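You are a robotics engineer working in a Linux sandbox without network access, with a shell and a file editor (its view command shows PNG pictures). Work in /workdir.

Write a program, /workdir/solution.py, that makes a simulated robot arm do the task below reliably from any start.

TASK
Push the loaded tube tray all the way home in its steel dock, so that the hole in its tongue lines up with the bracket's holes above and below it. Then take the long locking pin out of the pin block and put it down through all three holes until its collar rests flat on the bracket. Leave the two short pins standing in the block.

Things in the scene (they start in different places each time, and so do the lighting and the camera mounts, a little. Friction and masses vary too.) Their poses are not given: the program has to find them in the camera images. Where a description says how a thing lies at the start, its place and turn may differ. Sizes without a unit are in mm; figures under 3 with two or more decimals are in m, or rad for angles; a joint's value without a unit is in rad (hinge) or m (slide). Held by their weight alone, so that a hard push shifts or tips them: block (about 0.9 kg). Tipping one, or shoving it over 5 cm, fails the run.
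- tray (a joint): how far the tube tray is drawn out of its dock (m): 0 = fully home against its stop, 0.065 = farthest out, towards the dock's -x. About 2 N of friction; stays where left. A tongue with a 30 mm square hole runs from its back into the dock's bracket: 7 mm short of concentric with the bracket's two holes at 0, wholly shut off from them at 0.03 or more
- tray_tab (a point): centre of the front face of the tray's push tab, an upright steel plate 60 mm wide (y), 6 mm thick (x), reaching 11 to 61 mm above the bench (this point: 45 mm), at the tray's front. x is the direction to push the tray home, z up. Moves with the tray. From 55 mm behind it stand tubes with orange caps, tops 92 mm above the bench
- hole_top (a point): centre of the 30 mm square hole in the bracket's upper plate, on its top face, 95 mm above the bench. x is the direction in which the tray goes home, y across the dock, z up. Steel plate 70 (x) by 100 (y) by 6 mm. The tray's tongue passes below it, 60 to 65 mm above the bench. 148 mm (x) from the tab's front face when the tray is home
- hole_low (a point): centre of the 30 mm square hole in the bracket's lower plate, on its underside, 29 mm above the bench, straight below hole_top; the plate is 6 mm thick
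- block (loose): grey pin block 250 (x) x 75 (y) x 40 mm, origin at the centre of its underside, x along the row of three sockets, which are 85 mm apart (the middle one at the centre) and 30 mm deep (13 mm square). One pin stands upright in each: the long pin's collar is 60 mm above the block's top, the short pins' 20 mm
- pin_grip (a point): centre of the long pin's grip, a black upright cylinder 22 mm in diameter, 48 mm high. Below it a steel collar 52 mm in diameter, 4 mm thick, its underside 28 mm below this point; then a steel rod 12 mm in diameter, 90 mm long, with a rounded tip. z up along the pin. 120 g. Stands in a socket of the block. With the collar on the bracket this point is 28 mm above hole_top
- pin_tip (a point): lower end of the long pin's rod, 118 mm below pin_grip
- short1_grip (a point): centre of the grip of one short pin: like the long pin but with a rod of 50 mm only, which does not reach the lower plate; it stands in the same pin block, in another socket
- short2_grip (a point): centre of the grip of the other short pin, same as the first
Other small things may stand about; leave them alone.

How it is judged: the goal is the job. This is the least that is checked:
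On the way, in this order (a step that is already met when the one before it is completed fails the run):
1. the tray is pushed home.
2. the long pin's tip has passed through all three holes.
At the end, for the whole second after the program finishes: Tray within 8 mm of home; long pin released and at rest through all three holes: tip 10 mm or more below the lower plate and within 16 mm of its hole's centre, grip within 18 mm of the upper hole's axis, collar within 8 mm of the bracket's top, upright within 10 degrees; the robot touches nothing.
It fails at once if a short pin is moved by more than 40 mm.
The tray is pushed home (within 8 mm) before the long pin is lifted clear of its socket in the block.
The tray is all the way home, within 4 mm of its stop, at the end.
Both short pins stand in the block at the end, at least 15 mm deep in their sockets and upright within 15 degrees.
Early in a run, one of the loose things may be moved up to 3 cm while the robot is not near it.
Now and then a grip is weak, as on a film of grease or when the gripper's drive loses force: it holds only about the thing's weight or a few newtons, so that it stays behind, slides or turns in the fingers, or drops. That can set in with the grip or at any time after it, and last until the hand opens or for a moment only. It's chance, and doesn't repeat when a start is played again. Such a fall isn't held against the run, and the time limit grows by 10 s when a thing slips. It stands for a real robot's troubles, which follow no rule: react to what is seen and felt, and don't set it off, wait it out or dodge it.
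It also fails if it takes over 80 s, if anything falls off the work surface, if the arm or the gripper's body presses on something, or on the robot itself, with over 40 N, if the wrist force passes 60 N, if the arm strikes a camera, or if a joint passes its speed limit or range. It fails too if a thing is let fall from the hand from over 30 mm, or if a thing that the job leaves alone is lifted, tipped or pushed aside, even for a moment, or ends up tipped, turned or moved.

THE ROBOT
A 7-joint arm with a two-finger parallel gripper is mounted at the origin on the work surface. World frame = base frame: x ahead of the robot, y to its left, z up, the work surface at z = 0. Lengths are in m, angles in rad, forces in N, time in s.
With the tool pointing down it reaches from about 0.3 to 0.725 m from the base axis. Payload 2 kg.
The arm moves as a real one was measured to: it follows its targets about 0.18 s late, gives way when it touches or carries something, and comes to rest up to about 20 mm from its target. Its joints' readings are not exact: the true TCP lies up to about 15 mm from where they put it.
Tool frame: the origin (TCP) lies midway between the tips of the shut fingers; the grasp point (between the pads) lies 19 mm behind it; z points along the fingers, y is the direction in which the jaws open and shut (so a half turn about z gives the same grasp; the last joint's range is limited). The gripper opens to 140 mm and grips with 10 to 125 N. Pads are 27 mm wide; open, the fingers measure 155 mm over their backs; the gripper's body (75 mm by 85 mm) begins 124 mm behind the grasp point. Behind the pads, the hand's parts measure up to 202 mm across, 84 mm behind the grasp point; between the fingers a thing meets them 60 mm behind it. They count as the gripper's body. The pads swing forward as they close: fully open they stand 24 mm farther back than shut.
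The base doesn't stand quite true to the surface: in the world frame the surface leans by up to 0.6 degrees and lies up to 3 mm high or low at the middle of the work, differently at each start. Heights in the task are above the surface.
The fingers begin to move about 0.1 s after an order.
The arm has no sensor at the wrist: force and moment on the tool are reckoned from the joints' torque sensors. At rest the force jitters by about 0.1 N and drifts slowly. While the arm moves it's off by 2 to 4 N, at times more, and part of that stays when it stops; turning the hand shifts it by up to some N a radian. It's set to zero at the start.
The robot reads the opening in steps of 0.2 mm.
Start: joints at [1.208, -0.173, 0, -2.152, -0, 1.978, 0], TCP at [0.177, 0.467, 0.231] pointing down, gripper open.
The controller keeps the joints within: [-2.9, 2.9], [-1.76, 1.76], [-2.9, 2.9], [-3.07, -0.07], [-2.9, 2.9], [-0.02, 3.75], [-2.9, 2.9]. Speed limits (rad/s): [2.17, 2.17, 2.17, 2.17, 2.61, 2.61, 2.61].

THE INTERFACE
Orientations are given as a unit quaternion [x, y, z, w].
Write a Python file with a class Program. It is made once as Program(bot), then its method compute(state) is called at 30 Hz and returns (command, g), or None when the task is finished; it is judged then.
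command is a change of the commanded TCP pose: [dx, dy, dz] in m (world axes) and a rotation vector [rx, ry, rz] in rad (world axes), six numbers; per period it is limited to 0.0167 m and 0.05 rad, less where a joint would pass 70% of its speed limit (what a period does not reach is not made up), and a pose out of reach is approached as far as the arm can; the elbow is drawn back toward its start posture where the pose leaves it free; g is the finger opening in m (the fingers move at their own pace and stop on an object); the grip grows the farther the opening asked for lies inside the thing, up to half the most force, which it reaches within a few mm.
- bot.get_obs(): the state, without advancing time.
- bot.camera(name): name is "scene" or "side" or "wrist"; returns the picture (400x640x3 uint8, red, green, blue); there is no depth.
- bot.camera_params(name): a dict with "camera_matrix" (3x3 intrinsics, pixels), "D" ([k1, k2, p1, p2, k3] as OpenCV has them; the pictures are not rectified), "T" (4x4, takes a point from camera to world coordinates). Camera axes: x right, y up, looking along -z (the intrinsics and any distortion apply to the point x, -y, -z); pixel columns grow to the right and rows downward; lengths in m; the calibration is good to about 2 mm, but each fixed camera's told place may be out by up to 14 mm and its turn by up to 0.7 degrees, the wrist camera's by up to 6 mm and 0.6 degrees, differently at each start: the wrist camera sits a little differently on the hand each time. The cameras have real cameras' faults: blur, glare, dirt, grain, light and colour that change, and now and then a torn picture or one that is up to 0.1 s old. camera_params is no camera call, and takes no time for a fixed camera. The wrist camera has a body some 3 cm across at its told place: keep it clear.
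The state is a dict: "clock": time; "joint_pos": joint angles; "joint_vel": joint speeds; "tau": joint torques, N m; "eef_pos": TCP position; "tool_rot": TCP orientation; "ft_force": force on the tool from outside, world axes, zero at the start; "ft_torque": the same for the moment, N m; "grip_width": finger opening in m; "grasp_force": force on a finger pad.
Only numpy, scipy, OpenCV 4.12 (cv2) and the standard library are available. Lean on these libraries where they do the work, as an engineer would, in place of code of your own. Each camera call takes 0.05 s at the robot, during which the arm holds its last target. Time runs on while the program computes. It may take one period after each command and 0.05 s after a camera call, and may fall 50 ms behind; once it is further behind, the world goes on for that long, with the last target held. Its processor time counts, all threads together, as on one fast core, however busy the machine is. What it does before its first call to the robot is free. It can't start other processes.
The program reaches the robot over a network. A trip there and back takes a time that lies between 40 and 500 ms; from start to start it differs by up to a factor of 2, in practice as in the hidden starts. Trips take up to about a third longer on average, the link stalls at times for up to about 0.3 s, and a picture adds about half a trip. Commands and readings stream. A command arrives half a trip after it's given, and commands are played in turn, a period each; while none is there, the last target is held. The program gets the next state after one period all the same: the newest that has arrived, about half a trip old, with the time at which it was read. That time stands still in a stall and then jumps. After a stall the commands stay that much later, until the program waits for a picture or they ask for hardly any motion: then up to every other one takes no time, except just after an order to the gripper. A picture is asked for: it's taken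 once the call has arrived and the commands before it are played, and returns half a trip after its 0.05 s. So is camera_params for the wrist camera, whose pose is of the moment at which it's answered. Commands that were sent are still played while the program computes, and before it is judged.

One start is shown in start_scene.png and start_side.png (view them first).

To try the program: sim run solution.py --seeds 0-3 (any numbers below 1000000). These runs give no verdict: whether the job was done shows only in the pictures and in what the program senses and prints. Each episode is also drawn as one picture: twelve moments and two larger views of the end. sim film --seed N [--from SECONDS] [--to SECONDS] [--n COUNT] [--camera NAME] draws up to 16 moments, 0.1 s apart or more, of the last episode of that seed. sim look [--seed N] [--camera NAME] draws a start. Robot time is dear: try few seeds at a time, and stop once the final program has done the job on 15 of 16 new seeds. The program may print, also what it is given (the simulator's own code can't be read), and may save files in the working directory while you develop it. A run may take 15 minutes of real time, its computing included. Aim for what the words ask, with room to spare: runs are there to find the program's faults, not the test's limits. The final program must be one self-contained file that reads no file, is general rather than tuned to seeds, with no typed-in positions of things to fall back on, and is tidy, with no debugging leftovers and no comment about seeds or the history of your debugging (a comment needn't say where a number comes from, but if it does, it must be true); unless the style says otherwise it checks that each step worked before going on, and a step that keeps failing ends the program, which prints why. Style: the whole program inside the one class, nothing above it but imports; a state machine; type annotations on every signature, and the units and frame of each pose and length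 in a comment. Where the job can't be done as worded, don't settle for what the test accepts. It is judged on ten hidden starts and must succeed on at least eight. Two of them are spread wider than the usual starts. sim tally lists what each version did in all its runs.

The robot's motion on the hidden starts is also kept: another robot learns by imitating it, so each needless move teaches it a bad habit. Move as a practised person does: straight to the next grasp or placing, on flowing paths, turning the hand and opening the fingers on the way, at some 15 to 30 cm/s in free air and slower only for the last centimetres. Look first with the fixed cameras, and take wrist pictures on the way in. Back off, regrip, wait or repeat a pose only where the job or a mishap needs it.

View /workdir/start_scene.png

View /workdir/start_side.png

```bash
cd /workdir; ls -la; sim --help; sim run --help; sim look --help; sim film --help; nproc; python3 -c "import numpy,scipy,cv2,sys;print(numpy.__version__,scipy.__version__,cv2.__version__,sys.version)"
```

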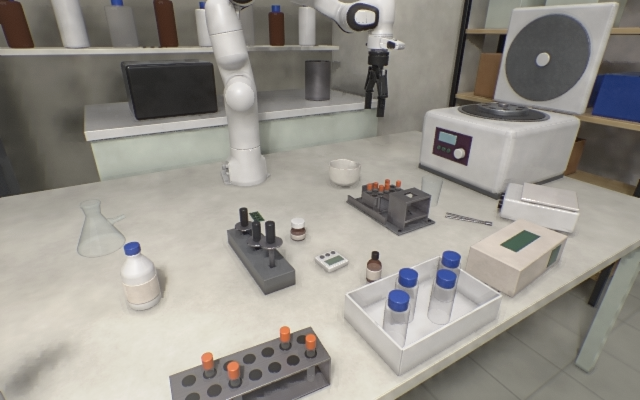

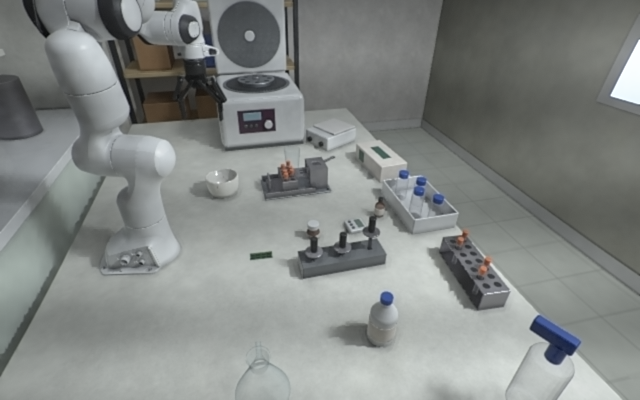

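```text
total 592
drwxr-xr-x  3 agent agent   4096 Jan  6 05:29 .
drwxr-xr-x 23 root  root    4096 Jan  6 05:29 ..
drwxr-xr-x  2 agent agent   4096 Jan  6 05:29 pics
-rw-r--r--  1 agent agent 319333 Jan  1  1970 start_scene.png
-rw-r--r--  1 agent agent 271235 Jan  1  1970 start_side.png
usage: sim [-h] {run,look,film,tally} ...

positional arguments:
  {run,look,film,tally}

options:
  -h, --help            show this help message and exit
usage: sim run [-h] [--seeds SEEDS] [--film] program

positional arguments:
  program

options:
  -h, --help     show this help message and exit
  --seeds SEEDS
  --film
usage: sim look [-h] [--seed SEED] [--camera CAMERA]

options:
  -h, --help       show this help message and exit
  --seed SEED
  --camera CAMERA
usage: sim film [-h] [--seed SEED] [--from START] [--to STOP] [--n N]
                [--camera CAMERA]

options:
  -h, --help       show this help message and exit
  --seed SEED
  --from START
  --to STOP
  --n N
  --camera CAMERA
4
2.3.5 1.16.1 4.12.0 3.13.15 (main, Aug  5 2026, 12:25:43) [GCC 15.3.0]
```

```bash
cd /workdir; for s in 0 1 2; do sim look --seed $s; done; sim look --seed 0 --camera wrist; ls -la pics; sim tally
```

```text
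picture: /workdir/pics/look_1.png
picture: /workdir/pics/look_2.png
picture: /workdir/pics/look_3.png
picture: /workdir/pics/look_4.png
total 1368
drwxr-xr-x 2 agent agent   4096 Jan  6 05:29 .
drwxr-xr-x 3 agent agent   4096 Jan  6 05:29 ..
-rw-r--r-- 1 agent agent 444083 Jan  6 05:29 look_1.png
-rw-r--r-- 1 agent agent 328882 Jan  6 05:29 look_2.png
-rw-r--r-- 1 agent agent 315761 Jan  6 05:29 look_3.png
-rw-r--r-- 1 agent agent 293123 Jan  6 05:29 look_4.png
no runs yet
```

View /workdir/pics/look_1.png

View /workdir/pics/look_2.png

View /workdir/pics/look_3.png

View /workdir/pics/look_4.png

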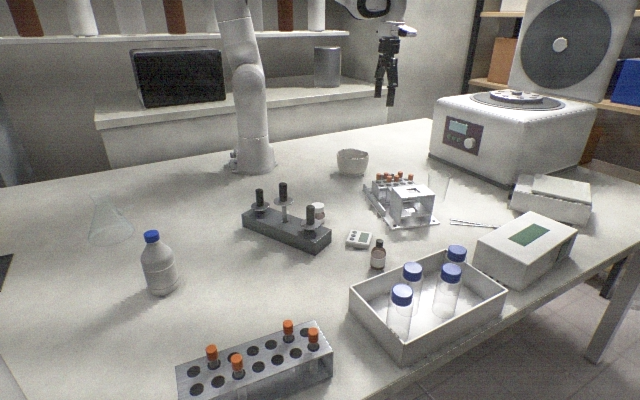

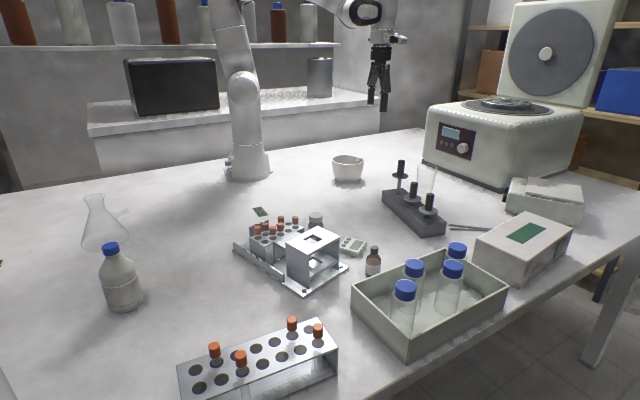

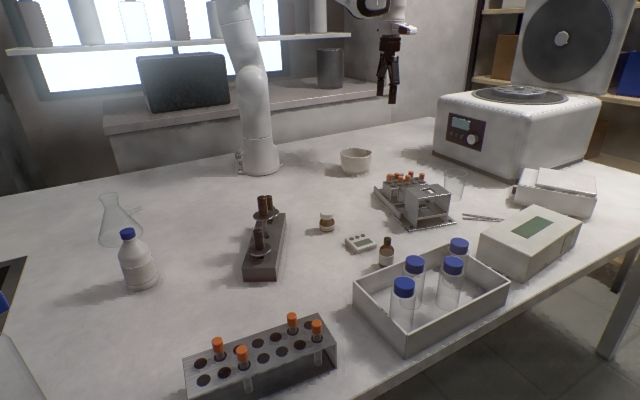

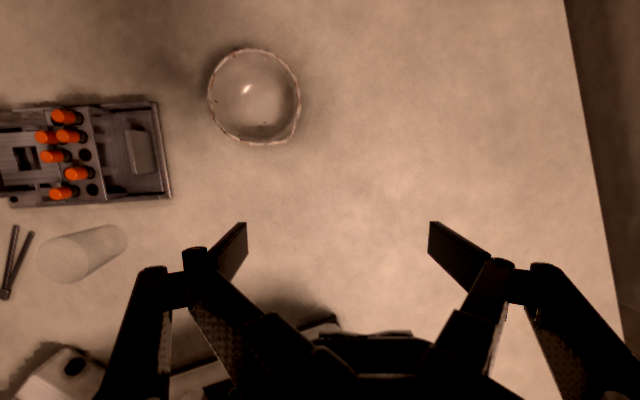

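```bash
cd /workdir; mkdir -p dev data; cat > dev/cap.py <<'E'
import numpy as np, pickle, time, os
class Program:
    def __init__(s,bot):
        s.bot=bot
    def compute(s,st):
        d={'st':st}
        for n in ('scene','side','wrist'):
            t0=s.bot.get_obs()['clock']
            d[n]=s.bot.camera(n); d[n+'_p']=s.bot.camera_params(n)
            print(n,t0,s.bot.get_obs()['clock'])
        np.set_printoptions(precision=4,suppress=True)
        print({k:v for k,v in d.items() if k.endswith('_p') or k=='st'})
        pickle.dump(d,open('/workdir/data/cap_%d.pkl'%(time.time()*1000),'wb'))
        return None
E
time sim run dev/cap.py --seeds 0-1; ls data pics
```

```text
seed 0: ran (2.23 s)
  peaks (forces smoothed over 0.04 s; joint_speed as a share of its limit): {'wrist_N': 0.03, 'joint_speed': 0.0}
  printed:
    scene 0.0 0.1917
    side 0.1917 0.4583
    wrist 0.4583 0.8583
    {'st': {'clock': 0.0, 'joint_pos': array([ 1.208 , -0.1719,  0.    , -2.1535, -0.    ,  1.9785,  0.    ]), 'joint_vel': array([-0.001 , -0.0001, -0.0012, -0.0002,  0.0004,  0.0018,  0.0001]), 'tau': array([ -0.0832, -26.1732,  -0.2183,  24.185 ,   0.6447,   2.619 ,
             0.0411]), 'eef_pos': array([0.1771, 0.4666, 0.2296]), 'tool_rot': array([ 0.8231,  0.5679, -0.0013,  0.0009]), 'ft_force': array([0., 0., 0.]), 'ft_torque': array([-0.0043, -0.0028, -0.0065]), 'grasp_force': 0.0, 'grip_width': 0.139957}, 'scene_p': {'camera_matrix': array([[360.225 ,   0.    , 321.2333],
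           [  0.    , 359.8583, 200.35  ],
           [  0.    ,   0.    ,   1.    ]]), 'D': array([-0.0533,  0.0613,  0.0001,  0.0002, -0.0203]), 'T': array([[ 0.497 , -0.3923,  0.774 ,  1.2559],
           [ 0.8677,  0.2131, -0.4491, -0.4302],
           [ 0.0113,  0.8948,  0.4463,  0.5379],
           [ 0.    ,  0.    ,  0.    ,  1.    ]])}, 'side_p': {'camera_matrix': array([[356.4222,   0.    , 319.5   ],
           [  0.    , 356.4222, 199.5   ],
           [  0.    ,   0.    ,   1.    ]]), 'D': array([-0.05,  0.06,  0.  ,  0.  ,  0.  ]), 'T': array([[ 0.9643,  0.1409, -0.2241,  0.2639],
           [-0.2647,  0.5121, -0.8171, -0.9393],
           [-0.0004,  0.8473,  0.5311,  0.7041],
           [ 0.    ,  0.    ,  0.    ,  1.    ]])}, 'wrist_p': {'camera_matrix': array([[268.5133,   0.    , 319.5   ],
           [  0.    , 268.5133, 199.5   ],
           [  0.    ,   0.    ,   1.    ]]), 'D': array([0., 0., 0., 0., 0.]), 'T': array([[-0.9349, -0.3477, -0.0713,  0.1652],
           [ 0.355 , -0.9158, -0.1879,  0.3995],
           [ 0.0001, -0.201 ,  0.9796,  0.454 ],
           [ 0.    ,  0.    ,  0.    ,  1.    ]])}}
seed 1: ran (2.14 s)
  peaks (forces smoothed over 0.04 s; joint_speed as a share of its limit): {'wrist_N': 0.04, 'joint_speed': 0.0}
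  printed:
    scene 0.0 0.1833
    side 0.1833 0.4
    wrist 0.4 0.775
    {'st': {'clock': 0.0, 'joint_pos': array([ 1.208 , -0.1719,  0.    , -2.1535,  0.    ,  1.9785, -0.    ]), 'joint_vel': array([-0.001 , -0.0002,  0.0011,  0.0003,  0.0003,  0.0007,  0.0005]), 'tau': array([ -0.2283, -25.8946,  -0.3749,  24.2693,   0.6688,   2.6517,
             0.0414]), 'eef_pos': array([0.1771, 0.4666, 0.2296]), 'tool_rot': array([ 0.8231,  0.5679, -0.0013,  0.0009]), 'ft_force': array([0., 0., 0.]), 'ft_torque': array([ 0.0064, -0.0146,  0.0043]), 'grasp_force': 0.0, 'grip_width': 0.139957}, 'scene_p': {'camera_matrix': array([[360.225 ,   0.    , 321.2333],
           [  0.    , 359.8583, 200.35  ],
           [  0.    ,   0.    ,   1.    ]]), 'D': array([-0.0533,  0.0613,  0.0001,  0.0002, -0.0203]), 'T': array([[ 0.5155, -0.3576,  0.7787,  1.2661],
           [ 0.8568,  0.2072, -0.4721, -0.446 ],
           [ 0.0075,  0.9106,  0.4132,  0.4856],
           [ 0.    ,  0.    ,  0.    ,  1.    ]])}, 'side_p': {'camera_matrix': array([[356.4222,   0.    , 319.5   ],
           [  0.    , 356.4222, 199.5   ],
           [  0.    ,   0.    ,   1.    ]]), 'D': array([-0.05,  0.06,  0.  ,  0.  ,  0.  ]), 'T': array([[ 0.9577,  0.1849, -0.2206,  0.2695],
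           [-0.2859,  0.5213, -0.8041, -0.9215],
           [-0.0336,  0.8331,  0.552 ,  0.7244],
           [ 0.    ,  0.    ,  0.    ,  1.    ]])}, 'wrist_p': {'camera_matrix': array([[268.5133,   0.    , 319.5   ],
           [  0.    , 268.5133, 199.5   ],
           [  0.    ,   0.    ,   1.    ]]), 'D': array([0., 0., 0., 0., 0.]), 'T': array([[-0.9349, -0.3477, -0.0713,  0.1652],
           [ 0.355 , -0.9158, -0.1879,  0.3995],
           [ 0.0001, -0.201 ,  0.9796,  0.454 ],
           [ 0.    ,  0.    ,  0.    ,  1.    ]])}}
2 run
data:
cap_1799213398919.pkl
cap_1799213399100.pkl

pics:
look_1.png
look_2.png
look_3.png
look_4.png

real	0m3.385s
user	0m0.020s
sys	0m0.004s
```

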